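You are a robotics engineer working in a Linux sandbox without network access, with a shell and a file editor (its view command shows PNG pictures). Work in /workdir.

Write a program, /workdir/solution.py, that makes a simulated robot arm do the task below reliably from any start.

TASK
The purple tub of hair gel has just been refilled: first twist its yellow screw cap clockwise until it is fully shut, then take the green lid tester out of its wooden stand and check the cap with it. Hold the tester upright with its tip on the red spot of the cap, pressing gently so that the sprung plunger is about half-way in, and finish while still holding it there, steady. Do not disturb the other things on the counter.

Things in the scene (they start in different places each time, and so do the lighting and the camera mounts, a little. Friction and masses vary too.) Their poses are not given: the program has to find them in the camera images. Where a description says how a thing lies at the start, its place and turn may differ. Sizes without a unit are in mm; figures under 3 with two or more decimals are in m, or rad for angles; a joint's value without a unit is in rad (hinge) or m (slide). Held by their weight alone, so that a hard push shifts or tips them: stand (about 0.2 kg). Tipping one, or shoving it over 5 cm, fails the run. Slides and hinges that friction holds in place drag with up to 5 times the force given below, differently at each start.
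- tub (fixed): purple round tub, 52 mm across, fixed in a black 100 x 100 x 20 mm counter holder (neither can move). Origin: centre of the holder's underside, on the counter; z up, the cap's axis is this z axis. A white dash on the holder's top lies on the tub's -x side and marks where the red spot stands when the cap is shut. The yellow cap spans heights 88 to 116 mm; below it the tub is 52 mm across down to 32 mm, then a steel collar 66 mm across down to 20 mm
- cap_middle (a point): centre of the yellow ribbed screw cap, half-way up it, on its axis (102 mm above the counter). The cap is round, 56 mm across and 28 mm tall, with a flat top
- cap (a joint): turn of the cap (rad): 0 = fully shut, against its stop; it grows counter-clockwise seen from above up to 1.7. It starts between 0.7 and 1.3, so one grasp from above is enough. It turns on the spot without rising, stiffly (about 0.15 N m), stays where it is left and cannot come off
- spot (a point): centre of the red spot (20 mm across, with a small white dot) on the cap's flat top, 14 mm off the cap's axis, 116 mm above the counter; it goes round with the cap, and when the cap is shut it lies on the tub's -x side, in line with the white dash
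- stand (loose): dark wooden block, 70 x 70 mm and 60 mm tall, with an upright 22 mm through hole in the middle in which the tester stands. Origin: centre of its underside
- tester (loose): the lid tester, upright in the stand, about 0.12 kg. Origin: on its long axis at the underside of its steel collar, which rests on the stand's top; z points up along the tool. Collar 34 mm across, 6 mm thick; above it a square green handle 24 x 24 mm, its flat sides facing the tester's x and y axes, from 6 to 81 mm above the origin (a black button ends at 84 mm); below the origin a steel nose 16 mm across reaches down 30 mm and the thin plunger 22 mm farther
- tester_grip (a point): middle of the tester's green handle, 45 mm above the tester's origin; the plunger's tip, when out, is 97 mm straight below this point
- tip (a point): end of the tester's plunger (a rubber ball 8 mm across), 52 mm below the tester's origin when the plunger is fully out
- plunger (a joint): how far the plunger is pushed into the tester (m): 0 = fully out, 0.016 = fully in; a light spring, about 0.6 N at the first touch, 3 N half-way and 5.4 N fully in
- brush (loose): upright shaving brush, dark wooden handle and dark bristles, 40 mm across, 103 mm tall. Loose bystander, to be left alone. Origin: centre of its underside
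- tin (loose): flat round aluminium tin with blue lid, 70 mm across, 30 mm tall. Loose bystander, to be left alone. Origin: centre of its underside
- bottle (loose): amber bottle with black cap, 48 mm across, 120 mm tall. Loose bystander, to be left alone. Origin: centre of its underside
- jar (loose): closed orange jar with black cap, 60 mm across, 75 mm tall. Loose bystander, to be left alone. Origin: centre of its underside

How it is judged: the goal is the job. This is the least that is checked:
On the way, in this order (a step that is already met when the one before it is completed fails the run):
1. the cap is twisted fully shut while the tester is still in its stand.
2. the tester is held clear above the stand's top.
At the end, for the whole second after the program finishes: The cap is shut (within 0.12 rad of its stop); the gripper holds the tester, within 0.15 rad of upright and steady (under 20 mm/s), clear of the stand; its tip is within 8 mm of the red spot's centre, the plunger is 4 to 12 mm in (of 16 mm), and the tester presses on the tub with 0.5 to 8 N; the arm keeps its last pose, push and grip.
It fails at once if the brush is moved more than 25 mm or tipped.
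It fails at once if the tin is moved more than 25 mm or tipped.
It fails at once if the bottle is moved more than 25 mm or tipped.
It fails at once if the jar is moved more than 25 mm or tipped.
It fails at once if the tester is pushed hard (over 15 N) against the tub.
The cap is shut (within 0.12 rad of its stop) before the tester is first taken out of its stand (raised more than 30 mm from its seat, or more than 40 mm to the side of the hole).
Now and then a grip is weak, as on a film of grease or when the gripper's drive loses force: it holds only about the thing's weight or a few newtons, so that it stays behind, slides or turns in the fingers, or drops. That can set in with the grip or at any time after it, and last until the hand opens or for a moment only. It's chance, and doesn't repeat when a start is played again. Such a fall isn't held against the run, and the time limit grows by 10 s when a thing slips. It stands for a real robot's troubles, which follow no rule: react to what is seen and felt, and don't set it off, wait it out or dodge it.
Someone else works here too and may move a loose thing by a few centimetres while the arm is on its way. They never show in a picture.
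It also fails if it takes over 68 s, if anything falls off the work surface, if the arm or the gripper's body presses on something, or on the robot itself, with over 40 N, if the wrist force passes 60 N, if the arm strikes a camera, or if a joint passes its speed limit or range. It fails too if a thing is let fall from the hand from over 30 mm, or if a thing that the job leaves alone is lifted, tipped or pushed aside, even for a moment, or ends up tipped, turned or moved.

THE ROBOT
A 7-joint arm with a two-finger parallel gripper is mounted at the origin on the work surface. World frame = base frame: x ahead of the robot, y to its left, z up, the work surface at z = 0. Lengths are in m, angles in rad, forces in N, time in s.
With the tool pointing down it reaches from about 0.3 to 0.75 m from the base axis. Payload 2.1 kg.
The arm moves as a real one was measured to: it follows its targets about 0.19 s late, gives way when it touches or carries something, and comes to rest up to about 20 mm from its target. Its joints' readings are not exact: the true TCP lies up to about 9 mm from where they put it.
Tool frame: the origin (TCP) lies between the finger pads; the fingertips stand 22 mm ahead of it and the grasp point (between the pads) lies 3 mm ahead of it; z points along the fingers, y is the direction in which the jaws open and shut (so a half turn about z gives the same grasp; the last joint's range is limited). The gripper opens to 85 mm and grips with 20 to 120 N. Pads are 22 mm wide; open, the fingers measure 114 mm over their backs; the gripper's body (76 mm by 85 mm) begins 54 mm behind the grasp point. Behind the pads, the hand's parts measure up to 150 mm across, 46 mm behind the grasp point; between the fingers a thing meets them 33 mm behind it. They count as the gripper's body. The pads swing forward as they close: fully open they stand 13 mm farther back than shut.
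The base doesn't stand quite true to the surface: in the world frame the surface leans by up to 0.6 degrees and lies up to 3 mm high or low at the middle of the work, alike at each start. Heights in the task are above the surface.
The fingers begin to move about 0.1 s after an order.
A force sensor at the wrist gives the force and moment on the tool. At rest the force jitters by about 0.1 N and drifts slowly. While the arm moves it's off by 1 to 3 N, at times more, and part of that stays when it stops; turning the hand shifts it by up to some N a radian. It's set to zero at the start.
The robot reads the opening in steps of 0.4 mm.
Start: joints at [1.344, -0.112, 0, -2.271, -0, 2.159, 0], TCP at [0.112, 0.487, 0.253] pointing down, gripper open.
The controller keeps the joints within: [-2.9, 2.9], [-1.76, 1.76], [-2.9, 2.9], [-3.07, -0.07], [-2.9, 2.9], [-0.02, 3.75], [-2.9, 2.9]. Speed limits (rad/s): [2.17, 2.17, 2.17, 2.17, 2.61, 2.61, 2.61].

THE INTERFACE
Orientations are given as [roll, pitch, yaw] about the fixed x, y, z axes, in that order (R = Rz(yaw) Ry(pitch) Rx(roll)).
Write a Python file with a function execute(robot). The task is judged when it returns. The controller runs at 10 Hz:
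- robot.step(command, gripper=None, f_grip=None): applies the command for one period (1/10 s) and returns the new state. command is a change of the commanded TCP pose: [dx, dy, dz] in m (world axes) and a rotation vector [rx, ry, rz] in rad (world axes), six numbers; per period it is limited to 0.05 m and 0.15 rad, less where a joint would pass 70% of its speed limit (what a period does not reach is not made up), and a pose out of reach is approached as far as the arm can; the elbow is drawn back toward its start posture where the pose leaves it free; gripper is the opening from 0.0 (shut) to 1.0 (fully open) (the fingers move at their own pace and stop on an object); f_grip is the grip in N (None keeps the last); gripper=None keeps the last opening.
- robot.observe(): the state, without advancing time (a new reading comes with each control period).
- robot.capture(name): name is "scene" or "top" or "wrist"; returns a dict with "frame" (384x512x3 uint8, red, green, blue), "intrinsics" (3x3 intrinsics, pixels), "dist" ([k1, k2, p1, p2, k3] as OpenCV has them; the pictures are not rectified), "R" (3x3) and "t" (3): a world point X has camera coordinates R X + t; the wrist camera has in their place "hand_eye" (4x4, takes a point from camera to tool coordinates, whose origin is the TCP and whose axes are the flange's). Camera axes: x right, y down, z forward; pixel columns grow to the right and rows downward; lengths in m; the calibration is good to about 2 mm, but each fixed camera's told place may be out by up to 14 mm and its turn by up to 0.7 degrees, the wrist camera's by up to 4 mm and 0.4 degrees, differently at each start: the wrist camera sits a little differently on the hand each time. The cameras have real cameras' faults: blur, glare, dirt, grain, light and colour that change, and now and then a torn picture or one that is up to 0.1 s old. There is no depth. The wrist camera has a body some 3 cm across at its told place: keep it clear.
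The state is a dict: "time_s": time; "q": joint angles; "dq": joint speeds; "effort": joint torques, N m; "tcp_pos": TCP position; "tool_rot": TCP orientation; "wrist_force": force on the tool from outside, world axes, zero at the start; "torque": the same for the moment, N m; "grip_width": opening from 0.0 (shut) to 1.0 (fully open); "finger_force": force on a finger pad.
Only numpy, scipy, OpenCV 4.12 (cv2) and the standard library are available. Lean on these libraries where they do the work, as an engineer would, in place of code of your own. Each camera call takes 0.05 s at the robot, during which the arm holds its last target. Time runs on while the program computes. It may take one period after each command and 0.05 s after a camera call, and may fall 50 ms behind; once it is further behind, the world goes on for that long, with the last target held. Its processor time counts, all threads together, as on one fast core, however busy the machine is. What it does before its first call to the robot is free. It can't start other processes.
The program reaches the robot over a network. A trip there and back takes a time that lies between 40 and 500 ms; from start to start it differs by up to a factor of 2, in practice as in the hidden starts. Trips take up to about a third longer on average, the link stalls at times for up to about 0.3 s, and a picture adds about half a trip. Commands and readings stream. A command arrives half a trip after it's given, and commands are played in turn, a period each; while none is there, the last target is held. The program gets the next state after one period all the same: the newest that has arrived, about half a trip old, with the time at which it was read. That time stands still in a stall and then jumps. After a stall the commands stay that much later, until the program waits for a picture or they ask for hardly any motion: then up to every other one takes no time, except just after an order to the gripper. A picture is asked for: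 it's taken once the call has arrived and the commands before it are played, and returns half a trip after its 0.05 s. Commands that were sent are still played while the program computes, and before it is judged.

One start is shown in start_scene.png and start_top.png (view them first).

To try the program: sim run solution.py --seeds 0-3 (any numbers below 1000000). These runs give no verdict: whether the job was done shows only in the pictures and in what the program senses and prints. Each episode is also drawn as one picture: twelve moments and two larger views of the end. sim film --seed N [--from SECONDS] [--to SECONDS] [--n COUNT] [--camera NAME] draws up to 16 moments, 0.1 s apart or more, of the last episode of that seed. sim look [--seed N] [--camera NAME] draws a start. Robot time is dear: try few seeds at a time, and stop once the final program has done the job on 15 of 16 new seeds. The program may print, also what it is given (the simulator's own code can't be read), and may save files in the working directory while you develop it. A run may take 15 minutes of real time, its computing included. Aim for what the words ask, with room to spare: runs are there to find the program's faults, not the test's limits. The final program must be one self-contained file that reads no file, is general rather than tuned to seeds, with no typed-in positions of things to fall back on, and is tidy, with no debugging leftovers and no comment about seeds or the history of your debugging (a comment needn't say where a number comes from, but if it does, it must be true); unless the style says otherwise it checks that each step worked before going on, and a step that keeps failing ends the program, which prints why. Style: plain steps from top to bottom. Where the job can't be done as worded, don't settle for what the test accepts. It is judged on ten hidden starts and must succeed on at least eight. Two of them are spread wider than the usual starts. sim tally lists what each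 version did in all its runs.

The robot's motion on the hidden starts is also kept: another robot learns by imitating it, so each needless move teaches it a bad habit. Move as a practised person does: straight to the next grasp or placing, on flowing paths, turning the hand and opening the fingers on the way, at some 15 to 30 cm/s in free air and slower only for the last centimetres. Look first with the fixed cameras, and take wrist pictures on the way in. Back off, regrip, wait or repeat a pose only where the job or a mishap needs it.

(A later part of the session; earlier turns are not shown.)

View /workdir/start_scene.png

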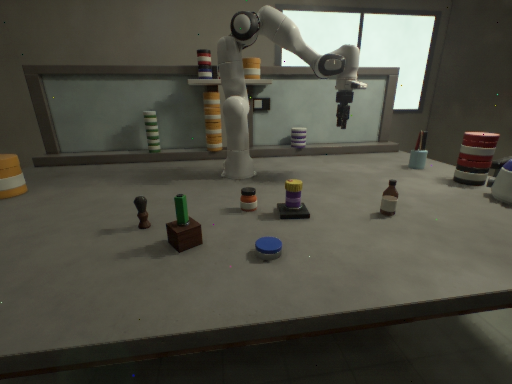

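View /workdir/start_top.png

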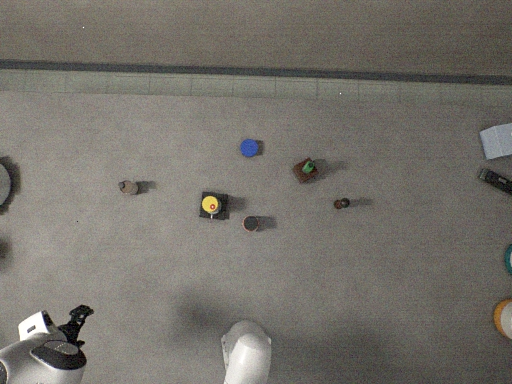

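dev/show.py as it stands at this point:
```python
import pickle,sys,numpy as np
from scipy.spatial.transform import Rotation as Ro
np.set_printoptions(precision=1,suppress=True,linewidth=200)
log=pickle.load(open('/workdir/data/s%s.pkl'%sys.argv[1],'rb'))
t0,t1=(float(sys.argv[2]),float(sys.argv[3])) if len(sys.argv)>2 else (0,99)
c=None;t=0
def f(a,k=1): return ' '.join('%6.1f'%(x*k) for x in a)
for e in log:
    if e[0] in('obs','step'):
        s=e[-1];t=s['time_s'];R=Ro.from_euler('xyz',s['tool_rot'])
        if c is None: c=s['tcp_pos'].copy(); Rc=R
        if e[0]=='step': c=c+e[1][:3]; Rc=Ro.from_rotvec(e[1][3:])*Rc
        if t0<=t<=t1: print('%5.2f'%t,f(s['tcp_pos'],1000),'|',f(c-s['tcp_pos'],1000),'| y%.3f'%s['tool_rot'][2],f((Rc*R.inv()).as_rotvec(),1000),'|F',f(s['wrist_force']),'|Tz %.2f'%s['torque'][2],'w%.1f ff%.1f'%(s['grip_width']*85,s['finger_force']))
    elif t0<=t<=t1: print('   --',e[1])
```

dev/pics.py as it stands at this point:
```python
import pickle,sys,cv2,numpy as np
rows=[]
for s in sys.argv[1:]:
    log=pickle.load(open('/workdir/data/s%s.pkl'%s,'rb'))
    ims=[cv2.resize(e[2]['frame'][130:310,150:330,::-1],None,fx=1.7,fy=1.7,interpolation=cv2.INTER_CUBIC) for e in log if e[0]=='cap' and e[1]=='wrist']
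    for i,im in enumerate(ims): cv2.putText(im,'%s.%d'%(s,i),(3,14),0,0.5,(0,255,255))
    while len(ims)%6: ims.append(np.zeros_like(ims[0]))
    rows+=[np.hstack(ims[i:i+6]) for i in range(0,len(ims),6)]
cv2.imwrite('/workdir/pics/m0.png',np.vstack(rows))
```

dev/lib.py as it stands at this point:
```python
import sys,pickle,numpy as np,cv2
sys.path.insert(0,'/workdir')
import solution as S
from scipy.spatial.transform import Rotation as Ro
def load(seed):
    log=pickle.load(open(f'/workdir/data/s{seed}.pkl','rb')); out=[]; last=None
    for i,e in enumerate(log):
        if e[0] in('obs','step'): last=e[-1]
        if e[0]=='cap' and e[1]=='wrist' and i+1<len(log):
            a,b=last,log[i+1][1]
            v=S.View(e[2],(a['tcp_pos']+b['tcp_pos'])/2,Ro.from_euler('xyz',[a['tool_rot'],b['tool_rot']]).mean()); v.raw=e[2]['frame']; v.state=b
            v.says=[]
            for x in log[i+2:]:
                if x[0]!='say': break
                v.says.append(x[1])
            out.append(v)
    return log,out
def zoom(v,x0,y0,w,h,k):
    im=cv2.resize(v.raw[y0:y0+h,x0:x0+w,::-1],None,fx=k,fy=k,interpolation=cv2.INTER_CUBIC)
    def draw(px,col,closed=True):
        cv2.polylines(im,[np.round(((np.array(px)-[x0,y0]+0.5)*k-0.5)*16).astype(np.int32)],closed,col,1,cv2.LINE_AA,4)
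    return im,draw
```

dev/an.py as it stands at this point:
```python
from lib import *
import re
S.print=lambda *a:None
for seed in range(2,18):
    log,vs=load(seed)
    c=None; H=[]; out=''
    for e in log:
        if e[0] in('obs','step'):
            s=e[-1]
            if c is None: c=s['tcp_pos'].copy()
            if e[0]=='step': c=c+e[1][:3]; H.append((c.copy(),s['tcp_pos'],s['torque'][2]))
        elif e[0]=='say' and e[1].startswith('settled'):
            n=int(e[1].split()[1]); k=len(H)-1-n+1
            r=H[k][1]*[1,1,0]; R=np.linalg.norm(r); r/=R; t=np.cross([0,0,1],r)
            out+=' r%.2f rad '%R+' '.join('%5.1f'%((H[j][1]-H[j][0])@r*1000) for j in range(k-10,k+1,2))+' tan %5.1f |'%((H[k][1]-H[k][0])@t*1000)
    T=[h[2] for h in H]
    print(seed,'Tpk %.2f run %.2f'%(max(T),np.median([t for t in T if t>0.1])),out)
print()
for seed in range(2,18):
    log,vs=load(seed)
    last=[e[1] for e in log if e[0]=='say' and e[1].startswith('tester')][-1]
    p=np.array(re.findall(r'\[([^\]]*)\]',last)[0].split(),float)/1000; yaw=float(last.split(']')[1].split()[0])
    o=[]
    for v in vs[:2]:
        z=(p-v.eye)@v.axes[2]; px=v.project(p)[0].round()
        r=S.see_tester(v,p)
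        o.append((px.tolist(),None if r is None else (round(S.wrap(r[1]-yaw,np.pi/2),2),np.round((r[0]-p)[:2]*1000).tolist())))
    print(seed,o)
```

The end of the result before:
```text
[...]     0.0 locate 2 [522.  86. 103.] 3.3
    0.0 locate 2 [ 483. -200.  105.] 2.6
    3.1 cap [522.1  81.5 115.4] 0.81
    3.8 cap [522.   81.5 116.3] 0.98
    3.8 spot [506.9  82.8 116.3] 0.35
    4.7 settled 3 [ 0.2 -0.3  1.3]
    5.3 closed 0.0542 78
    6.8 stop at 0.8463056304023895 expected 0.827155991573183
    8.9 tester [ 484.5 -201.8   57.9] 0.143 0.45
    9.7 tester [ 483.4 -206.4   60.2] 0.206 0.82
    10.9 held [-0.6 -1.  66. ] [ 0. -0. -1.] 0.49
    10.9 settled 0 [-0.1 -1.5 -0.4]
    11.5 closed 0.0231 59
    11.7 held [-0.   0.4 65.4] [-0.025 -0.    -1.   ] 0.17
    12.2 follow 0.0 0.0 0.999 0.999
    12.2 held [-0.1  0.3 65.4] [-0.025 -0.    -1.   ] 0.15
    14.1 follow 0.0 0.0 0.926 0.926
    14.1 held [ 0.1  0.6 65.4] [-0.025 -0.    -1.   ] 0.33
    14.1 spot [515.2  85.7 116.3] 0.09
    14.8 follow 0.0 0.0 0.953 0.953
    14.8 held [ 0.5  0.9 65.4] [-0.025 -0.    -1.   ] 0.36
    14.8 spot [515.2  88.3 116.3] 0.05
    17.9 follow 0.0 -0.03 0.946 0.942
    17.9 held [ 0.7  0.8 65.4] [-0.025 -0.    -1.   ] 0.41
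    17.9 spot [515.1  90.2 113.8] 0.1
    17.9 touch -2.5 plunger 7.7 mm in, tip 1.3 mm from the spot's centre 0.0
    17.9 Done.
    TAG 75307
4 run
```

```bash
cd /workdir/dev; python3 show.py 20 13 23; python3 pics.py 18 20
```

View /workdir/pics/m0.png

```text
13.07  576.0   98.8  128.0 |    1.1    0.1    1.5 | y0.336   -1.9  -17.8    1.8 |F    0.1    0.2    2.9 |Tz 0.01 w23.1 ff59.4
   -- held [-1.1  0.1 64.6] [-0.019 -0.    -1.   ] 0.13
13.17  575.9   98.8  128.0 |    1.2    0.1    5.3 | y0.337   -1.1  -17.7    1.4 |F   -0.1    0.2    2.8 |Tz 0.00 w23.1 ff59.4
13.27  576.0   98.9  128.0 |    1.1    0.0   15.6 | y0.337   -0.7  -17.6    1.3 |F    0.2    0.2    1.7 |Tz 0.00 w23.1 ff59.4
13.37  576.1   98.8  128.2 |    1.0    0.1   29.2 | y0.337   -0.2  -17.1    1.3 |F    0.5   -0.0   -1.7 |Tz 0.01 w23.1 ff59.2
   -- wrist
13.49  577.5   98.2  131.5 |   -0.4    0.7   25.9 | y0.336    0.4  -11.2    2.0 |F    0.5   -1.0   -2.0 |Tz 0.02 w23.1 ff59.2
   -- follow 0.0 0.0 1.0 1.0
   -- held [-1.1  0.1 64.6] [-0.019 -0.    -1.   ] 0.11
13.59  579.7   98.2  138.5 |   -2.9   -1.2   34.8 | y0.336    0.2   -0.4    2.1 |F    0.6    0.1   -1.0 |Tz 0.01 w23.1 ff59.1
13.68  580.3   98.1  144.7 |   -3.5   -1.1   49.1 | y0.336    0.7    4.8    2.0 |F   -0.2   -0.4   -1.9 |Tz 0.02 w23.1 ff59.1
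13.79  579.9   97.1  154.3 |   -3.1   -0.1   64.8 | y0.335    3.0    3.8    3.3 |F    0.8   -1.0   -2.4 |Tz 0.01 w23.1 ff59.1
13.89  580.4   96.1  169.4 |   -3.6    0.9   76.9 | y0.332    5.3    2.4    5.8 |F    1.2   -0.5   -3.7 |Tz 0.02 w23.1 ff59.1
13.98  581.4   95.4  189.0 |   -6.2   -2.6   83.8 | y0.329    7.2    2.1    8.6 |F    1.7   -0.0   -2.9 |Tz 0.02 w23.1 ff59.1
14.10  582.1   94.9  220.3 |  -13.8  -20.6   70.7 | y0.326    9.1    2.7   12.4 |F    1.0    0.5   -3.4 |Tz 0.01 w23.1 ff59.1
14.19  581.4   92.7  246.8 |  -22.0  -41.9   54.8 | y0.320   10.8    4.8   17.6 |F    0.2   -0.5    0.0 |Tz 0.02 w23.1 ff59.1
14.30  577.9   82.8  273.6 |  -27.7  -56.6   34.5 | y0.314   13.9    9.3   24.4 |F   -1.3    3.0    0.1 |Tz 0.02 w23.1 ff59.1
14.40  572.8   65.0  291.4 |  -32.1  -64.0   21.2 | y0.312   16.6   10.6   25.9 |F    2.2    1.8    0.2 |Tz 0.02 w23.1 ff59.1
14.50  567.3   40.4  302.6 |  -36.1  -64.7   12.8 | y0.311   17.9   10.6   27.3 |F    1.9    2.1   -0.1 |Tz 0.02 w23.1 ff59.1
14.60  559.9   12.2  308.1 |  -38.4  -61.9    9.3 | y0.309   18.6    8.7   29.3 |F    1.2   -0.3   -1.3 |Tz 0.01 w23.1 ff59.1
14.70  550.9  -16.1  310.4 |  -39.0  -59.1    8.5 | y0.307   18.2    5.6   31.2 |F    1.7    0.4    0.7 |Tz 0.01 w23.1 ff59.1
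14.79  541.9  -40.7  311.5 |  -39.5  -59.9    8.4 | y0.305   16.6    3.0   32.5 |F    1.7   -1.3   -2.8 |Tz 0.01 w23.1 ff59.1
14.89  531.6  -66.3  312.6 |  -38.8  -59.8    7.7 | y0.304   13.7    1.3   33.5 |F    0.2   -0.4   -0.5 |Tz 0.03 w23.1 ff59.1
15.00  520.3  -93.3  313.9 |  -37.1  -58.3    5.8 | y0.304    9.7    1.0   34.3 |F    1.3   -1.1   -1.9 |Tz 0.02 w23.1 ff59.1
15.10  509.8 -118.1  314.8 |  -35.8  -57.8    3.2 | y0.303    5.5    1.4   35.1 |F   -0.5    0.1   -2.9 |Tz 0.02 w23.1 ff59.1
15.20  499.0 -143.0  315.1 |  -32.6  -53.0    0.0 | y0.302    1.0    1.5   36.1 |F    0.6   -0.4   -0.7 |Tz 0.02 w23.1 ff59.1
15.28  489.9 -163.4  314.5 |  -29.3  -48.1   -3.2 | y0.301   -2.8    0.7   37.0 |F    1.8   -0.2   -1.8 |Tz 0.01 w23.1 ff59.1
   -- wrist
15.46  472.1 -200.0  310.8 |  -11.5  -11.5    0.5 | y0.299   -9.8   -5.3   39.2 |F    0.1   -0.9   -0.4 |Tz 0.03 w23.1 ff59.1
   -- follow 0.0 0.0 0.996 0.996
   -- held [-1.1  0.2 64.6] [-0.019 -0.    -1.   ] 0.2
   -- spot [ 447.6 -237.6  119.7] 0.12
15.56  465.0 -212.1  308.4 |   -7.8  -10.3   -7.3 | y0.297  -13.6   -7.3   41.3 |F   -0.1   -0.4   -2.6 |Tz 0.03 w23.1 ff59.1
15.66  462.4 -215.3  307.0 |   -7.7  -15.5  -18.3 | y0.297  -16.6   -5.5   41.2 |F    1.5   -0.7   -1.4 |Tz 0.02 w23.1 ff59.1
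15.76  459.8 -216.7  303.6 |   -6.8  -19.2  -29.0 | y0.300  -19.5   -3.8   38.2 |F    0.4   -0.2   -0.4 |Tz 0.02 w23.1 ff59.1
15.85  457.0 -220.9  296.8 |   -4.6  -16.9  -33.9 | y0.302  -20.0    0.0   36.6 |F    1.1    1.0   -0.8 |Tz 0.01 w23.1 ff59.1
15.95  453.8 -227.1  285.2 |   -1.5  -10.9  -29.0 | y0.301  -19.4   -0.3   37.0 |F    0.3    0.7   -1.7 |Tz 0.01 w23.1 ff59.1
   -- wrist
16.10  450.7 -233.7  265.3 |    1.7   -4.3   -9.1 | y0.300  -18.5   -9.1   38.9 |F   -0.0    0.3   -2.7 |Tz 0.02 w23.1 ff59.1
   -- follow 0.0 0.0 0.994 0.994
   -- held [-1.4  0.3 64.6] [-0.019 -0.    -1.   ] 0.24
   -- spot [ 447.6 -236.8  119.7] 0.12
16.20  450.1 -235.2  256.1 |    4.0   -4.0   -3.3 | y0.299  -18.5  -15.9   39.3 |F    0.7    0.5   -3.1 |Tz 0.01 w23.1 ff59.1
16.30  450.5 -235.3  252.4 |    4.3   -3.9   -3.2 | y0.300  -18.4  -19.3   38.9 |F    0.9   -0.2   -1.4 |Tz 0.02 w23.1 ff59.1
16.40  451.5 -235.4  251.3 |    3.7   -3.7   -5.6 | y0.301  -17.0  -18.1   38.0 |F    1.1   -0.8   -1.2 |Tz 0.01 w23.1 ff59.1
16.49  452.5 -235.7  250.4 |    2.7   -3.3   -8.2 | y0.301  -15.4  -16.6   37.5 |F    0.8   -0.5   -1.0 |Tz 0.01 w23.1 ff59.1
16.60  453.2 -236.0  248.1 |    1.8   -2.8   -9.3 | y0.301  -13.7  -15.7   37.2 |F    1.3   -0.7   -0.9 |Tz 0.01 w23.1 ff59.1
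16.69  453.3 -236.1  245.0 |    1.4   -2.8   -8.2 | y0.301  -12.7  -16.0   37.1 |F    0.8    0.2   -1.4 |Tz 0.02 w23.1 ff59.1
16.80  453.2 -236.2  240.8 |    1.4   -2.8   -6.0 | y0.302  -12.0  -17.2   36.9 |F    1.0   -0.1   -0.7 |Tz 0.03 w23.1 ff59.1
16.90  452.9 -236.3  237.7 |    0.5   -2.7   -4.3 | y0.302  -11.6  -18.5   36.7 |F    0.9   -0.4   -1.3 |Tz 0.02 w23.1 ff59.1
17.00  452.8 -236.5  235.5 |    1.9   -2.8   -4.1 | y0.302  -11.2  -19.0   36.4 |F    1.4    0.1   -0.3 |Tz 0.01 w23.1 ff59.2
17.10  452.8 -236.4  234.7 |    1.7   -2.9   -5.2 | y0.302  -10.7  -18.6   36.0 |F    1.0    0.5    0.0 |Tz 0.01 w23.1 ff59.2
17.20  452.8 -236.3  234.2 |    1.6   -3.1   -5.2 | y0.303  -10.2  -18.1   35.8 |F    0.6    0.4    0.5 |Tz 0.01 w23.1 ff59.2
17.30  452.7 -236.2  233.3 |    1.4   -3.2   -4.5 | y0.303   -9.8  -17.8   35.5 |F    0.7    0.3    0.7 |Tz 0.01 w23.1 ff59.3
17.40  452.7 -236.2  232.4 |    1.2   -3.3   -3.5 | y0.303   -9.5  -17.7   35.3 |F    0.9    0.3    0.4 |Tz 0.01 w23.1 ff59.4
17.50  452.7 -236.2  232.1 |    1.3   -3.4   -4.2 | y0.303   -9.3  -17.7   35.1 |F    0.9    0.4    0.7 |Tz -0.01 w23.1 ff59.4
17.59  452.7 -236.2  232.1 |    1.3   -3.5   -4.7 | y0.303   -9.1  -17.7   34.9 |F    0.8    0.7    0.6 |Tz -0.00 w23.1 ff59.4
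17.69  452.7 -236.2  231.9 |    1.2   -3.6   -5.0 | y0.304   -8.9  -17.6   34.8 |F    0.9    0.7    0.9 |Tz 0.00 w23.1 ff59.4
17.80  452.6 -236.1  231.5 |    1.2   -3.6   -5.0 | y0.304   -8.6  -17.3   34.6 |F    0.8    0.9    1.0 |Tz 0.00 w23.1 ff59.4
17.90  452.6 -236.1  231.2 |    1.1   -3.7   -5.1 | y0.304   -8.3  -17.2   34.4 |F    1.0    0.9    0.8 |Tz -0.00 w23.1 ff59.4
18.00  452.6 -236.2  230.9 |    1.0   -3.7   -5.1 | y0.304   -8.0  -16.8   34.3 |F    1.1    1.0    1.2 |Tz -0.01 w23.1 ff59.5
18.10  452.4 -236.4  230.5 |    1.2   -3.6   -5.1 | y0.304   -8.1  -17.3   34.4 |F    0.6    0.6    1.2 |Tz 0.00 w23.8 ff10.5
18.19  451.9 -236.5  229.9 |    1.7   -3.5   -4.8 | y0.304   -8.3  -18.1   34.5 |F    0.7    0.7    0.6 |Tz -0.00 w22.4 ff117.3
18.28  451.9 -236.6  229.2 |    1.8   -3.4   -4.3 | y0.304   -8.1  -18.0   34.3 |F    0.9    0.5    0.7 |Tz -0.00 w22.4 ff117.3
18.40  452.0 -236.6  228.8 |    1.8   -3.5   -3.9 | y0.304   -8.0  -18.3   34.2 |F    0.7    0.7    0.7 |Tz 0.01 w22.4 ff117.3
18.49  452.0 -236.6  228.6 |    1.8   -3.5   -3.8 | y0.304   -7.9  -18.4   34.2 |F    0.8    0.6    1.2 |Tz -0.00 w22.4 ff117.3
18.60  452.0 -236.5  228.6 |    1.8   -3.5   -3.7 | y0.304   -7.8  -18.5   34.1 |F    1.0    0.7    1.0 |Tz -0.00 w22.4 ff117.3
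18.69  452.0 -236.5  228.6 |    1.8   -3.5   -3.7 | y0.304   -7.7  -18.5   34.0 |F    0.8    0.7    1.0 |Tz 0.01 w22.4 ff117.3
18.79  452.0 -236.5  228.6 |    1.8   -3.5   -3.8 | y0.304   -7.6  -18.6   34.0 |F    0.8    0.6    0.8 |Tz 0.00 w22.4 ff117.3
   -- wrist
18.95  452.0 -236.5  228.6 |    1.8   -3.5   -3.8 | y0.304   -7.5  -18.6   33.9 |F    0.9    0.7    0.9 |Tz 0.00 w22.4 ff117.3
   -- follow -0.004 0.0 0.995 0.836
   -- held [-1.4  0.1 60.6] [-0.019 -0.    -1.   ] 0.16
   -- spot [ 447.2 -235.6  120.2] 0.13
   -- touch 0.5 plunger 5.4 mm in, tip 1.1 mm from the spot's centre 0.0
   -- The tester is not well placed: pressing anew.
19.05  452.0 -236.5  228.6 |    1.8   -3.5   -0.7 | y0.304   -7.4  -18.6   33.9 |F    0.8    0.7    1.0 |Tz 0.00 w22.4 ff117.3
19.15  452.0 -236.5  228.6 |    1.8   -3.5    7.1 | y0.305   -7.4  -18.7   33.9 |F    0.8    0.8    0.8 |Tz 0.00 w22.4 ff117.3
19.25  452.0 -236.5  228.6 |    1.8   -3.5   15.4 | y0.305   -7.4  -18.7   33.8 |F    0.9    0.7    0.6 |Tz 0.00 w22.4 ff117.3
19.35  452.3 -236.7  229.2 |    1.5   -3.4   22.5 | y0.305   -6.8  -17.5   33.7 |F   -0.6    0.8    0.9 |Tz 0.01 w22.4 ff117.3
19.45  453.5 -237.7  232.2 |    0.3   -2.3   22.6 | y0.304   -4.3  -11.8   34.0 |F   -0.2    1.0   -0.2 |Tz 0.01 w22.4 ff117.3
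   -- wrist
19.58  456.0 -240.0  239.1 |   -2.2   -0.1   15.7 | y0.303    0.9   -0.1   34.6 |F    2.0   -0.7   -0.9 |Tz 0.02 w22.4 ff117.4
   -- follow 0.0 0.0 0.995 0.995
   -- held [-1.4 -0.1 60.6] [-0.019 -0.    -1.   ] 0.13
   -- spot [ 447.8 -235.8  119.7] 0.11
19.68  456.7 -240.8  243.4 |   -4.7    2.5    8.0 | y0.303    2.7    4.1   34.9 |F    1.3   -0.8   -1.2 |Tz 0.01 w22.4 ff117.4
19.78  456.9 -240.9  245.2 |   -5.4    2.8    2.7 | y0.303    3.5    6.1   34.9 |F    1.1   -0.5   -1.0 |Tz 0.02 w22.4 ff117.4
19.88  457.0 -240.5  245.2 |   -5.7    2.5   -0.9 | y0.304    3.6    6.1   34.2 |F    0.9   -0.2   -1.0 |Tz 0.02 w22.4 ff117.4
19.98  456.8 -240.0  244.8 |   -5.6    2.1   -3.9 | y0.304    3.3    5.2   33.5 |F    1.4   -0.4   -1.5 |Tz 0.02 w22.4 ff117.4
20.08  455.5 -239.2  243.1 |   -4.1    1.2   -5.7 | y0.305    1.7    1.7   33.3 |F    1.3   -0.5   -1.0 |Tz 0.02 w22.4 ff117.4
20.18  453.8 -238.4  241.0 |   -2.8    0.9   -5.9 | y0.305   -0.4   -2.6   33.4 |F    1.2   -0.6   -1.9 |Tz 0.02 w22.4 ff117.4
20.28  451.8 -237.5  238.2 |   -0.9    0.3   -4.1 | y0.305   -2.9   -8.1   33.5 |F    0.9    0.3   -1.6 |Tz 0.02 w22.4 ff117.4
20.38  450.3 -236.7  235.8 |    0.9   -0.3   -2.9 | y0.305   -5.1  -12.9   33.5 |F    0.6   -0.3   -1.6 |Tz 0.02 w22.4 ff117.4
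20.48  449.5 -236.1  234.0 |    2.2   -0.9   -2.5 | y0.305   -6.5  -16.3   33.1 |F    1.0    0.1   -1.7 |Tz 0.02 w22.4 ff117.4
20.58  449.4 -235.9  233.3 |    2.8   -1.1   -3.3 | y0.306   -6.9  -17.4   32.7 |F    0.8   -0.5   -0.7 |Tz 0.03 w22.4 ff117.5
20.68  449.5 -235.9  233.1 |    2.7   -1.1   -4.8 | y0.306   -6.8  -17.5   32.6 |F    0.7   -0.8   -0.6 |Tz 0.02 w22.4 ff117.5
20.78  449.6 -235.9  232.5 |    2.9   -1.0   -6.1 | y0.306   -6.8  -17.8   32.5 |F    0.9   -0.3   -0.4 |Tz 0.03 w22.4 ff117.5
20.88  449.7 -235.8  231.5 |    3.2   -1.0   -5.3 | y0.306   -6.9  -18.2   32.4 |F   -0.4   -0.3    0.0 |Tz 0.02 w22.4 ff117.5
20.98  449.8 -235.8  230.1 |    3.6   -1.0   -4.2 | y0.306   -6.9  -18.7   32.1 |F    0.5   -0.8    0.7 |Tz 0.03 w22.4 ff117.5
21.08  449.9 -235.8  229.1 |    3.8   -1.0   -3.7 | y0.306   -7.1  -19.4   31.9 |F    0.4   -0.4    0.7 |Tz 0.02 w22.4 ff117.5
21.18  449.9 -235.7  228.8 |    4.2   -1.1   -3.8 | y0.307   -7.1  -19.6   31.8 |F    0.3   -0.4    0.8 |Tz 0.03 w22.4 ff117.5
21.28  450.0 -235.7  228.7 |    4.5   -1.1   -4.2 | y0.307   -7.1  -19.7   31.7 |F    0.1   -0.4    0.8 |Tz 0.03 w22.4 ff117.5
21.38  450.0 -235.7  228.5 |    4.8   -1.1   -4.5 | y0.307   -7.1  -19.8   31.6 |F   -0.0   -0.4    1.0 |Tz 0.03 w22.4 ff117.5
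21.48  450.1 -235.7  228.2 |    5.1   -1.1   -4.6 | y0.307   -7.1  -20.1   31.6 |F   -0.2   -0.2    0.8 |Tz 0.03 w22.4 ff117.5
21.58  450.1 -235.7  227.7 |    5.4   -1.2   -4.5 | y0.307   -7.2  -20.5   31.5 |F   -0.0   -0.4    0.9 |Tz 0.03 w22.4 ff117.5
21.68  450.2 -235.7  227.3 |    5.7   -1.2   -4.3 | y0.307   -7.3  -20.8   31.3 |F   -0.6   -0.5    0.9 |Tz 0.03 w22.4 ff117.5
21.78  450.3 -235.7  226.9 |    6.0   -1.3   -4.2 | y0.307   -7.4  -21.1   31.3 |F   -0.4   -0.4    1.6 |Tz 0.03 w22.4 ff117.5
21.88  450.3 -235.7  226.6 |    6.3   -1.3   -4.1 | y0.307   -7.4  -21.4   31.2 |F   -0.5   -0.4    1.6 |Tz 0.04 w22.4 ff117.5
21.98  450.4 -235.6  226.3 |    6.5   -1.3   -4.0 | y0.307   -7.5  -21.6   31.1 |F   -0.6   -0.6    1.6 |Tz 0.03 w22.4 ff117.5
22.08  450.4 -235.6  226.1 |    6.5   -1.4   -3.8 | y0.307   -7.5  -21.7   31.0 |F   -0.5   -0.6    1.7 |Tz 0.03 w22.4 ff117.5
22.18  450.4 -235.6  226.0 |    6.5   -1.4   -3.6 | y0.307   -7.5  -21.9   31.0 |F   -0.7   -0.5    1.8 |Tz 0.04 w22.4 ff117.5
22.28  450.4 -235.6  225.9 |    6.5   -1.4   -3.5 | y0.307   -7.5  -22.0   31.0 |F   -0.7   -0.5    1.7 |Tz 0.03 w22.4 ff117.5
22.38  450.4 -235.6  225.9 |    6.5   -1.4   -3.5 | y0.307   -7.5  -22.0   31.0 |F   -0.6   -0.4    1.7 |Tz 0.03 w22.4 ff117.5
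   -- wrist
22.53  450.4 -235.6  225.9 |    6.5   -1.4   -3.5 | y0.307   -7.5  -22.0   31.0 |F   -0.6   -0.5    1.6 |Tz 0.04 w22.4 ff117.5
   -- follow 0.0 0.0 0.995 0.995
   -- held [-1.4 -0.1 60.6] [-0.019 -0.    -1.   ] 0.13
   -- spot [ 446.8 -235.6  121.2] 0.24
   -- touch 1.5 plunger 8.0 mm in, tip 1.4 mm from the spot's centre 0.0
   -- Done.
```

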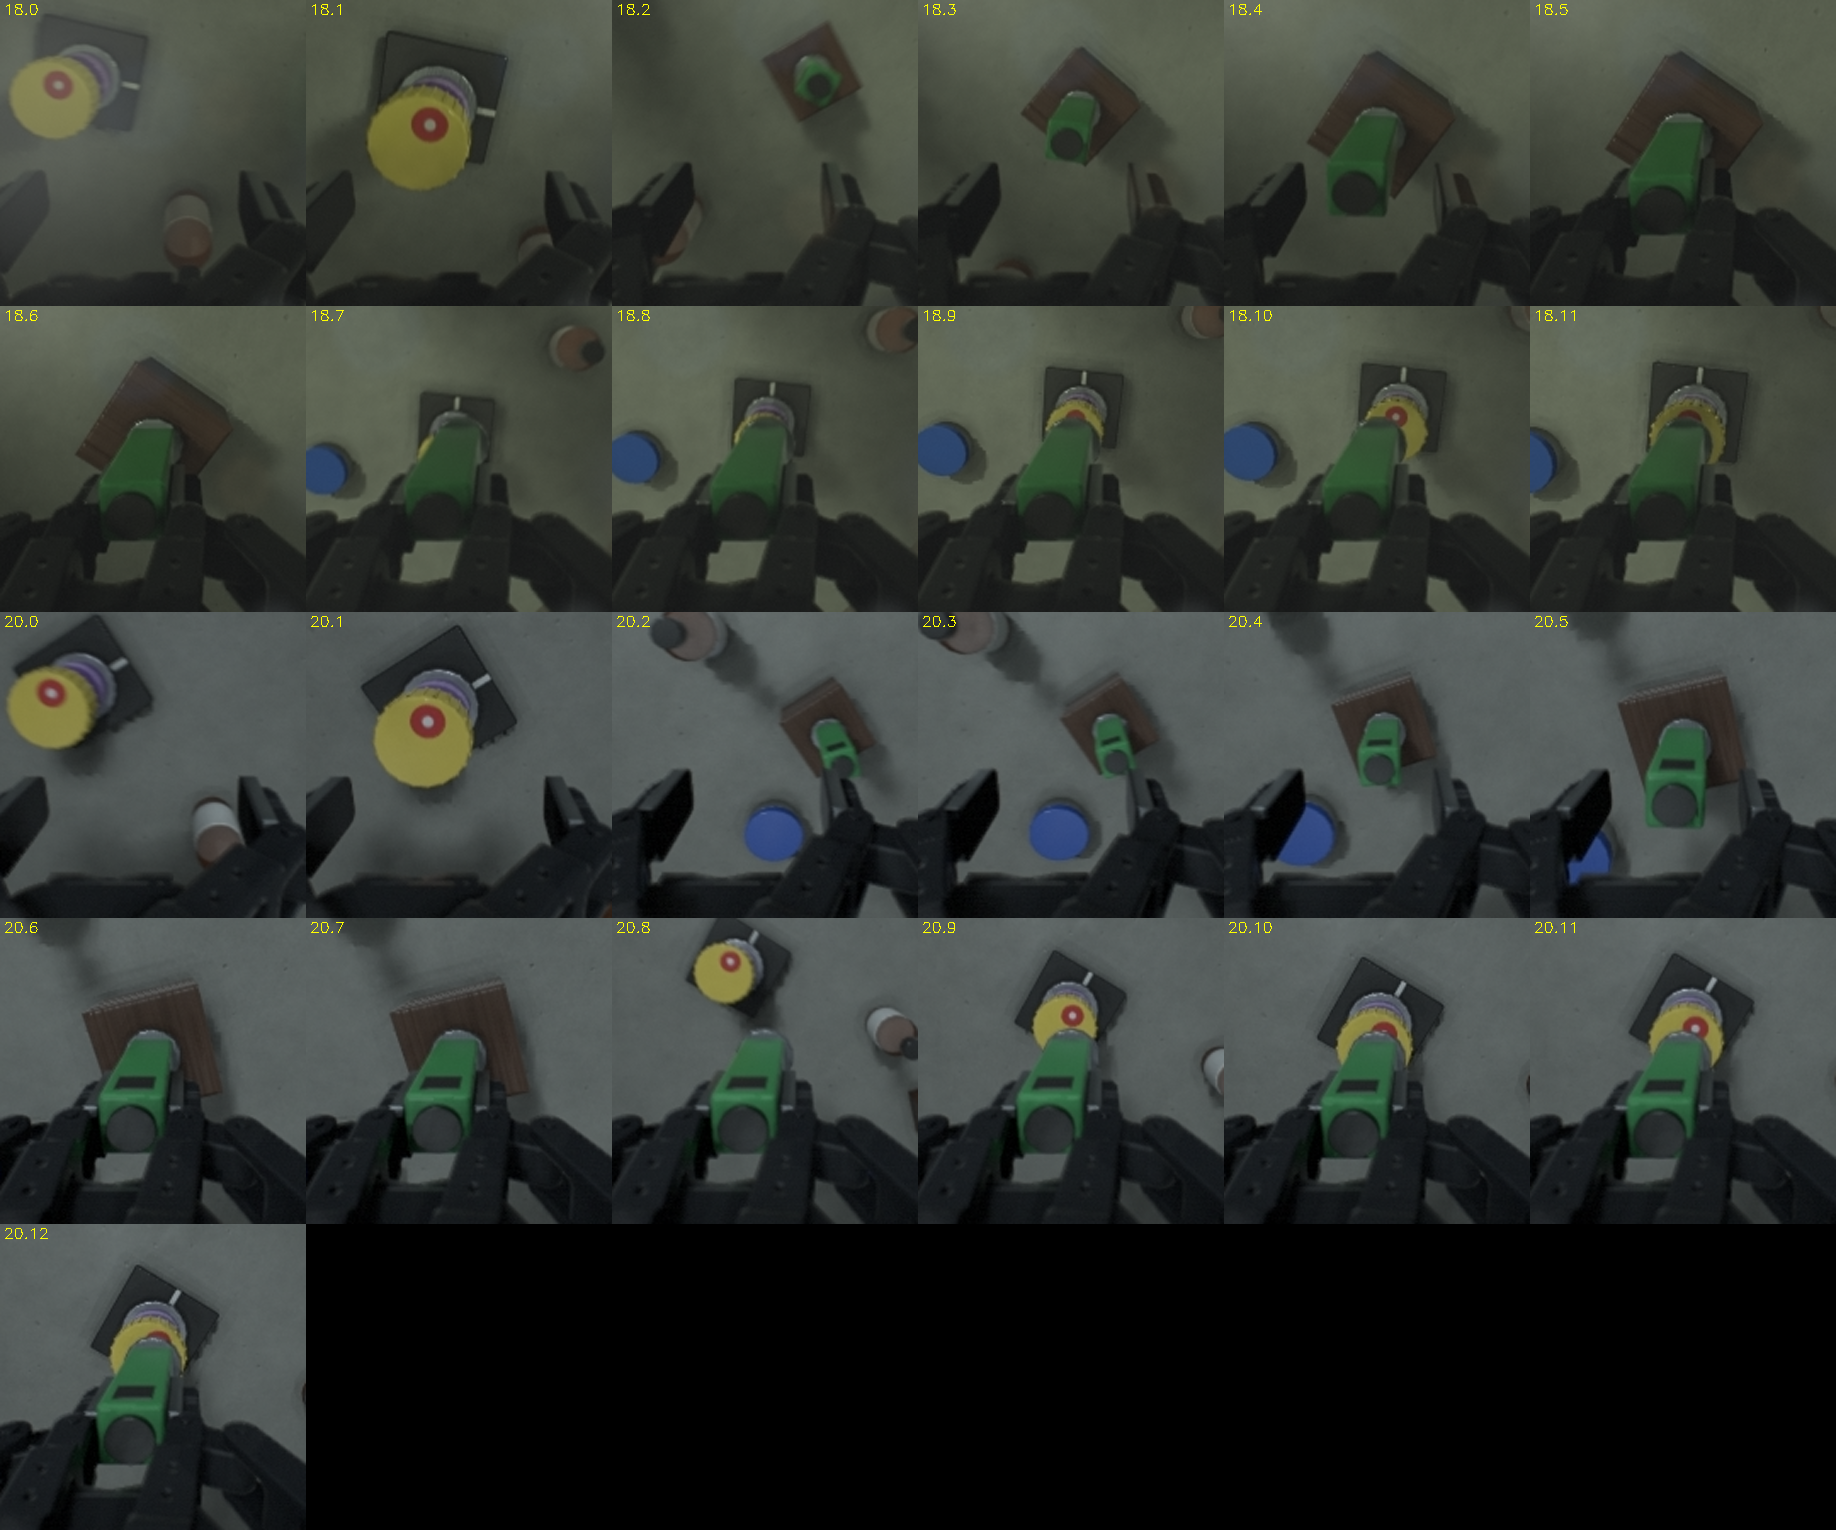

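```bash
cd /workdir/dev; cat > an.py <<'EOF'
from lib import *
from scipy.interpolate import PchipInterpolator
S.print=lambda *a:None
for seed in list(range(2,22)):
    log=pickle.load(open(f'../data/s{seed}.pkl','rb'))
    st={e[-1]['time_s']:e[-1] for e in log if e[0] in('obs','step')}
    T=sorted(st); P=PchipInterpolator(T,[st[t]['tcp_pos'] for t in T])
    _,vs=load(seed)
    idx=[i for i,e in enumerate(log) if e[0]=='cap' and e[1]=='wrist']
    k=[j for j,v in enumerate(vs) if v.says and v.says[0].startswith('cap')][:2]
    g=vs[k[1]].state['tcp_pos']*[1,1,0]+[0,0,.116]
    c1=S.see_cap(vs[k[1]],g); v=vs[k[0]]
    o=v.outline(S.yellow,S.around(g,0.1,0.028)); c0=v.fit(o,S.CAP_SHAPE,c1,S.upright(),[.02,.02,0,0])[0]
    i=idx[k[0]]; prev=[e[-1]['time_s'] for e in log[:i] if e[0] in('obs','step')]; ta=log[i+1][1]['time_s']; tb=prev[-1]
    true=(P(ta)+P(tb))/2+(c1-c0)
    ts=np.arange(tb-0.15,ta+0.1,0.005); d=np.linalg.norm((P(ts)-true)[:,:2],axis=1)
    nxt=[e[-1]['time_s'] for e in log[i+2:] if e[0] in('obs','step')][:2]
    print(seed,'err',np.round((c0-c1)*1000,1),'v %.2f'%np.linalg.norm(P((ta+tb)/2,1)[:2]),'prev',np.round(np.diff(prev[-4:]),2),'gap %.3f'%(ta-tb),'next',np.round(np.diff([ta]+nxt),2),'delay %.3f'%(ta-ts[d.argmin()]),'res %.1f'%(d.min()*1000))
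EOF
python3 an.py
```

```text
2 err [-1.9 -0.2  0. ] v 0.21 prev [0.1  0.09 0.12] gap 0.158 next [0.1  0.08] delay 0.083 res 1.3
3 err [ 0.6 -1.5  0. ] v 0.21 prev [0.09 0.1  0.11] gap 0.158 next [0.1  0.09] delay 0.093 res 0.5
4 err [-5.5  2.7  0. ] v 0.22 prev [0.12 0.09 0.1 ] gap 0.225 next [0.09 0.1 ] delay 0.100 res 0.4
5 err [ 0.4 -0.3  0. ] v 0.10 prev [0.1  0.02 0.33] gap 0.133 next [0.1  0.09] delay 0.083 res 0.2
6 err [0.3 1.1 0. ] v 0.07 prev [0.1  0.08 0.33] gap 0.150 next [0.1  0.11] delay 0.090 res 1.0
7 err [0.8 1.  0. ] v 0.05 prev [0.12 0.09 0.33] gap 0.192 next [0.15 0.1 ] delay 0.117 res 1.1
8 err [-0.4  0.5  0. ] v 0.19 prev [0.11 0.1  0.1 ] gap 0.158 next [0.18 0.  ] delay 0.088 res 0.2
9 err [-2.7  1.8  0. ] v 0.22 prev [0.11 0.09 0.11] gap 0.192 next [0.16 0.1 ] delay 0.092 res 1.3
10 err [-5.6  5.   0. ] v 0.22 prev [0.08 0.12 0.1 ] gap 0.217 next [0.09 0.1 ] delay 0.087 res 1.6
11 err [-3.3  3.8  0. ] v 0.21 prev [0.11 0.09 0.1 ] gap 0.192 next [0.1 0.1] delay 0.082 res 1.4
12 err [-5.2  9.7  0. ] v 0.24 prev [0.11 0.1  0.09] gap 0.258 next [0.1  0.09] delay 0.098 res 0.6
13 err [ 0.1 -0.9  0. ] v 0.21 prev [0.09 0.11 0.09] gap 0.183 next [0.16 0.09] delay 0.108 res 0.6
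14 err [-1.3  0.7  0. ] v 0.21 prev [0.1  0.11 0.1 ] gap 0.192 next [0.1  0.11] delay 0.102 res 0.9
15 err [0.6 0.3 0. ] v 0.20 prev [0.09 0.11 0.1 ] gap 0.167 next [0.09 0.11] delay 0.097 res 0.6
16 err [-1.4  2.6  0. ] v 0.21 prev [0.11 0.1  0.09] gap 0.175 next [0.12 0.1 ] delay 0.085 res 0.3
17 err [-3.1 -0.3  0. ] v 0.22 prev [0.11 0.1  0.09] gap 0.183 next [0.11 0.08] delay 0.093 res 2.0
18 err [-11.3  14.    0. ] v 0.26 prev [0.09 0.1  0.12] gap 0.292 next [0.09 0.12] delay 0.087 res 1.0
19 err [-1.2  5.8  0. ] v 0.26 prev [0.1 0.1 0.1] gap 0.258 next [0.1  0.09] delay 0.113 res 1.9
20 err [-4.  12.8  0. ] v 0.26 prev [0.11 0.09 0.11] gap 0.275 next [0.1 0.1] delay 0.095 res 2.0
21 err [-0.3 -0.   0. ] v 0.13 prev [0.1  0.1  0.31] gap 0.158 next [0.09 0.12] delay 0.093 res 0.7
```

```bash
cd /workdir/dev; cat > kin.py <<'EOF'
from lib import *
from scipy.optimize import least_squares
DH=[(0,.333,0),(0,0,-np.pi/2),(0,.316,np.pi/2),(.0825,0,np.pi/2),(-.0825,.384,-np.pi/2),(0,0,np.pi/2),(.088,0,np.pi/2)]
def fk(q,L):
    T=np.eye(4)
    for (a,d,al),t in zip(DH,q):
        c,s,ca,sa=np.cos(t),np.sin(t),np.cos(al),np.sin(al)
        T=T@np.array([[c,-s,0,a],[s*ca,c*ca,-sa,-d*sa],[s*sa,c*sa,ca,d*ca],[0,0,0,1]])
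    return T[:3,3]+L*T[:3,2],T[:3,:3]
q0=np.array([1.344,-.112,0,-2.271,0,2.159,0]); L=fk(q0,0)[0][2]-.253; print(L,fk(q0,L))
def go(r,z,yaw,pitch):
    q=q0.copy(); q[0]=0
    for u in np.linspace(0,1,12):
        P=np.array([.5+(r-.5)*u,0,.25+(z-.25)*u]); R=S.pointing_down(yaw*u,pitch*u)
        def f(x):
            p,M=fk(x,L); return np.r_[10*(p-P),(Ro.from_matrix(M)*R.inv()).as_rotvec(),0.02*x[2],1e-3*(x-q)]
        s=least_squares(f,q,method='lm'); q=s.x
    return q,np.abs(s.fun[:6]).max()
np.set_printoptions(precision=2,suppress=True)
for pitch,z,yaws in((-.7,.03,(0,.8,1.6,2.4,2.8,3.1)),(.93,.22,(0,.8,1.3))):
    for r in(.38,.5,.62,.7):
        for y in yaws: 
            q,e=go(r,z,y,pitch); print(pitch,r,y,q,'%.3f'%e)
EOF
python3 kin.py
```

```text
0.25880664540820064 (array([0.11240741, 0.48710438, 0.253     ]), array([[ 2.24857050e-01,  9.74391763e-01,  1.05936975e-16],
       [ 9.74391763e-01, -2.24857050e-01, -8.72781318e-17],
       [-1.05251089e-16,  1.21697384e-16, -1.00000000e+00]]))
-0.7 0.38 0 [-0.    0.47  0.   -2.15 -0.    1.92  0.  ] 0.000
-0.7 0.38 0.8 [ 0.2   0.4   0.   -2.28 -0.42  2.04 -0.28] 0.000
-0.7 0.38 1.6 [ 0.3   0.25 -0.   -2.57 -1.    2.31 -0.42] 0.000
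-0.7 0.38 2.4 [ 0.17  0.12  0.   -2.79 -1.96  2.56 -0.33] 0.000
-0.7 0.38 2.8 [ 0.07  0.1   0.   -2.81 -2.58  2.64 -0.19] 0.000
-0.7 0.38 3.1 [ 0.01  0.1   0.   -2.81 -3.07  2.67 -0.02] 0.000
-0.7 0.5 0 [-0.    0.75  0.   -1.63 -0.    1.69  0.  ] 0.000
-0.7 0.5 0.8 [ 0.18  0.65 -0.   -1.83 -0.4   1.86 -0.38] 0.000
-0.7 0.5 1.6 [ 0.24  0.46 -0.   -2.22 -0.93  2.24 -0.6 ] 0.000
-0.7 0.5 2.4 [ 0.1   0.32 -0.   -2.46 -1.84  2.62 -0.55] 0.000
-0.7 0.5 2.8 [ 0.01  0.31  0.   -2.46 -2.47  2.77 -0.36] 0.000
-0.7 0.5 3.1 [-0.    0.32  0.   -2.43 -3.05  2.83 -0.05] 0.000
-0.7 0.62 0 [ 0.    1.38 -0.   -0.47  0.    1.15 -0.  ] 0.006
-0.7 0.62 0.8 [ 0.16  1.01 -0.   -1.17 -0.39  1.59 -0.51] 0.000
-0.7 0.62 1.6 [ 0.21  0.7  -0.   -1.79 -0.85  2.14 -0.79] 0.000
-0.7 0.62 2.4 [ 0.07  0.53 -0.   -2.11 -1.62  2.65 -0.84] 0.000
-0.7 0.62 2.8 [-0.03  0.53  0.   -2.09 -2.21  2.89 -0.67] 0.000
-0.7 0.62 3.1 [-0.02  0.56  0.01 -1.99 -2.98  3.03 -0.15] 0.000
-0.7 0.7 0 [ 0.    1.36 -0.   -0.47  0.    1.39 -0.  ] 0.268
-0.7 0.7 0.8 [ 0.25  1.41 -0.34 -0.47 -0.1   1.41 -0.7 ] 0.094
-0.7 0.7 1.6 [ 0.2   0.91 -0.   -1.41 -0.79  2.03 -0.94] 0.000
-0.7 0.7 2.4 [ 0.06  0.69 -0.   -1.85 -1.43  2.65 -1.06] 0.000
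-0.7 0.7 2.8 [-0.05  0.69  0.   -1.84 -1.9   2.94 -1.01] 0.000
-0.7 0.7 3.1 [-0.08  0.74  0.01 -1.68 -2.61  3.17 -0.56] 0.000
0.93 0.38 0 [-0.   -0.43  0.   -3.32 -0.    3.81  0.  ] 0.000
0.93 0.38 0.8 [-0.36 -0.57 -0.   -2.97  1.35  2.29 -2.18] 0.000
0.93 0.38 1.3 [-0.49 -0.26 -0.   -2.68  0.98  1.91 -2.39] 0.000
0.93 0.5 0 [ 0.   -0.07 -0.   -2.95  0.    3.81 -0.  ] 0.000
0.93 0.5 0.8 [-0.23 -0.17 -0.   -2.62  1.47  2.38 -2.22] 0.000
0.93 0.5 1.3 [-0.36  0.04 -0.   -2.35  1.05  1.97 -2.31] 0.000
0.93 0.62 0 [ 0.    0.18 -0.   -2.57 -0.    3.68  0.  ] 0.000
0.93 0.62 0.8 [-0.17  0.14 -0.   -2.25  1.45  2.41 -2.13] 0.000
0.93 0.62 1.3 [-0.29  0.33  0.   -1.95  1.05  1.96 -2.19] 0.000
0.93 0.7 0 [-0.    0.34  0.   -2.3   0.    3.58 -0.  ] 0.000
0.93 0.7 0.8 [-0.15  0.33  0.   -1.98  1.38  2.42 -2.02] 0.000
0.93 0.7 1.3 [-0.26  0.55  0.   -1.63  1.02  1.92 -2.07] 0.000
```

```bash
cd /workdir/dev; cat > an.py <<'EOF'
from lib import *
import glob
S.print=lambda *a:None
for seed in range(2,22):
    log,vs=load(seed)
    o=''
    for e in [e for e in log if e[0]=='cap'][:2]:
        v=S.View(e[2]); ins=np.zeros((384,512),np.uint8); cv2.fillConvexPoly(ins,cv2.convexHull(v.project(S.REACH).clip(-2000,2000).astype(np.int32)),1)
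        for c in(S.yellow,S.green):
            sm=cv2.GaussianBlur(S.strength(c,v.image)*ins,(0,0),1); y,x=np.unravel_index(sm.argmax(),sm.shape); pk=sm.max(); cv2.circle(sm,(int(x),int(y)),22,0,-1)
            o+=' %s %s %.3f/%.3f'%(e[1][0],c.__name__[0],pk,sm.max())
    w={}
    for v in vs:
        for c,key in((S.yellow,'cap'),(S.green,'tester'),(S.red,'spot'),(S.green,'held')):
            if any(s.startswith(key) for s in v.says):
                w.setdefault(key,[]).append(cv2.GaussianBlur(S.strength(c,v.image[150:270,190:300]),(0,0),1).max())
    n=np.std(vs[0].raw[20:80,200:300,1].astype(np.float32)-cv2.GaussianBlur(vs[0].raw[20:80,200:300,1].astype(np.float32),(0,0),2))
    print(seed,o,{k:round(float(min(x)),2) for k,x in w.items()},'noise %.1f'%n,'grey',np.median(vs[0].raw[:240]))
EOF
python3 an.py
```

```text
2  t y 0.315/0.077 t g 0.146/0.036 s y 0.336/0.036 s g 0.263/0.012 {'cap': 0.17, 'spot': 0.22, 'tester': 0.2, 'held': 0.2} noise 1.2 grey 91.0
3  t y 0.270/0.024 t g 0.183/0.010 s y 0.268/0.008 s g 0.268/0.000 {'cap': 0.23, 'spot': 0.36, 'tester': 0.21, 'held': 0.2} noise 0.7 grey 92.0
4  t y 0.300/0.013 t g 0.146/0.000 s y 0.261/0.026 s g 0.139/0.103 {'cap': 0.3, 'spot': 0.28, 'tester': 0.21, 'held': 0.22} noise 1.1 grey 125.0
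5  t y 0.295/0.013 t g 0.146/0.000 s y 0.305/0.131 s g 0.292/0.139 {'cap': 0.31, 'spot': 0.33, 'tester': 0.23, 'held': 0.26} noise 0.8 grey 84.0
6  t y 0.354/0.080 t g 0.110/0.041 s y 0.207/0.039 s g 0.101/0.009 {'cap': 0.32, 'spot': 0.27, 'tester': 0.19, 'held': 0.23} noise 2.0 grey 112.0
7  t y 0.345/0.046 t g 0.203/0.001 s y 0.379/0.046 s g 0.312/0.018 {'cap': 0.3, 'spot': 0.32, 'tester': 0.19, 'held': 0.18} noise 0.7 grey 101.0
8  t y 0.387/0.047 t g 0.164/0.001 s y 0.337/0.021 s g 0.243/0.002 {'cap': 0.32, 'spot': 0.31, 'tester': 0.23, 'held': 0.24} noise 0.8 grey 105.0
9  t y 0.239/0.039 t g 0.142/0.026 s y 0.300/0.067 s g 0.275/0.057 {'cap': 0.23, 'spot': 0.27, 'tester': 0.17, 'held': 0.21} noise 0.9 grey 96.0
10  t y 0.295/0.025 t g 0.193/0.042 s y 0.263/0.035 s g 0.216/0.014 {'cap': 0.37, 'spot': 0.32, 'tester': 0.22, 'held': 0.22} noise 0.7 grey 119.0
11  t y 0.062/0.039 t g 0.011/0.011 s y 0.375/0.035 s g 0.213/0.062 {'cap': 0.36, 'spot': 0.27, 'tester': 0.21, 'held': 0.23} noise 3.3 grey 112.0
12  t y 0.356/0.026 t g 0.255/0.011 s y 0.343/0.031 s g 0.255/0.068 {'cap': 0.33, 'spot': 0.3, 'tester': 0.21, 'held': 0.19} noise 0.7 grey 82.0
13  t y 0.319/0.027 t g 0.140/0.044 s y 0.324/0.048 s g 0.282/0.007 {'cap': 0.3, 'spot': 0.32, 'tester': 0.2, 'held': 0.24} noise 0.7 grey 111.0
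14  t y 0.343/0.033 t g 0.208/0.005 s y 0.339/0.097 s g 0.312/0.029 {'cap': 0.25, 'spot': 0.28, 'tester': 0.17, 'held': 0.17} noise 1.4 grey 111.0
15  t y 0.353/0.031 t g 0.168/0.008 s y 0.383/0.007 s g 0.223/0.003 {'cap': 0.32, 'spot': 0.32, 'tester': 0.19, 'held': 0.18} noise 1.1 grey 121.0
16  t y 0.356/0.053 t g 0.191/0.024 s y 0.317/0.023 s g 0.182/0.075 {'cap': 0.29, 'spot': 0.3, 'tester': 0.17, 'held': 0.2} noise 0.8 grey 107.0
17  t y 0.345/0.035 t g 0.165/0.000 s y 0.317/0.047 s g 0.260/0.016 {'cap': 0.34, 'spot': 0.32, 'tester': 0.25, 'held': 0.28} noise 1.4 grey 85.0
18  t y 0.228/0.038 t g 0.123/0.019 s y 0.258/0.011 s g 0.055/0.005 {'cap': 0.15, 'spot': 0.2, 'tester': 0.19, 'held': 0.18} noise 0.7 grey 72.0
19  t y 0.263/0.039 t g 0.208/0.003 s y 0.260/0.021 s g 0.244/0.071 {'cap': 0.21, 'spot': 0.29, 'tester': 0.19, 'held': 0.2} noise 0.9 grey 77.0
20  t y 0.306/0.028 t g 0.133/0.007 s y 0.334/0.064 s g 0.312/0.007 {'cap': 0.3, 'spot': 0.29, 'tester': 0.23, 'held': 0.24} noise 0.8 grey 81.0
21  t y 0.297/0.037 t g 0.136/0.001 s y 0.248/0.021 s g 0.200/0.014 {'cap': 0.24, 'spot': 0.28, 'tester': 0.19, 'held': 0.2} noise 0.8 grey 80.0
```

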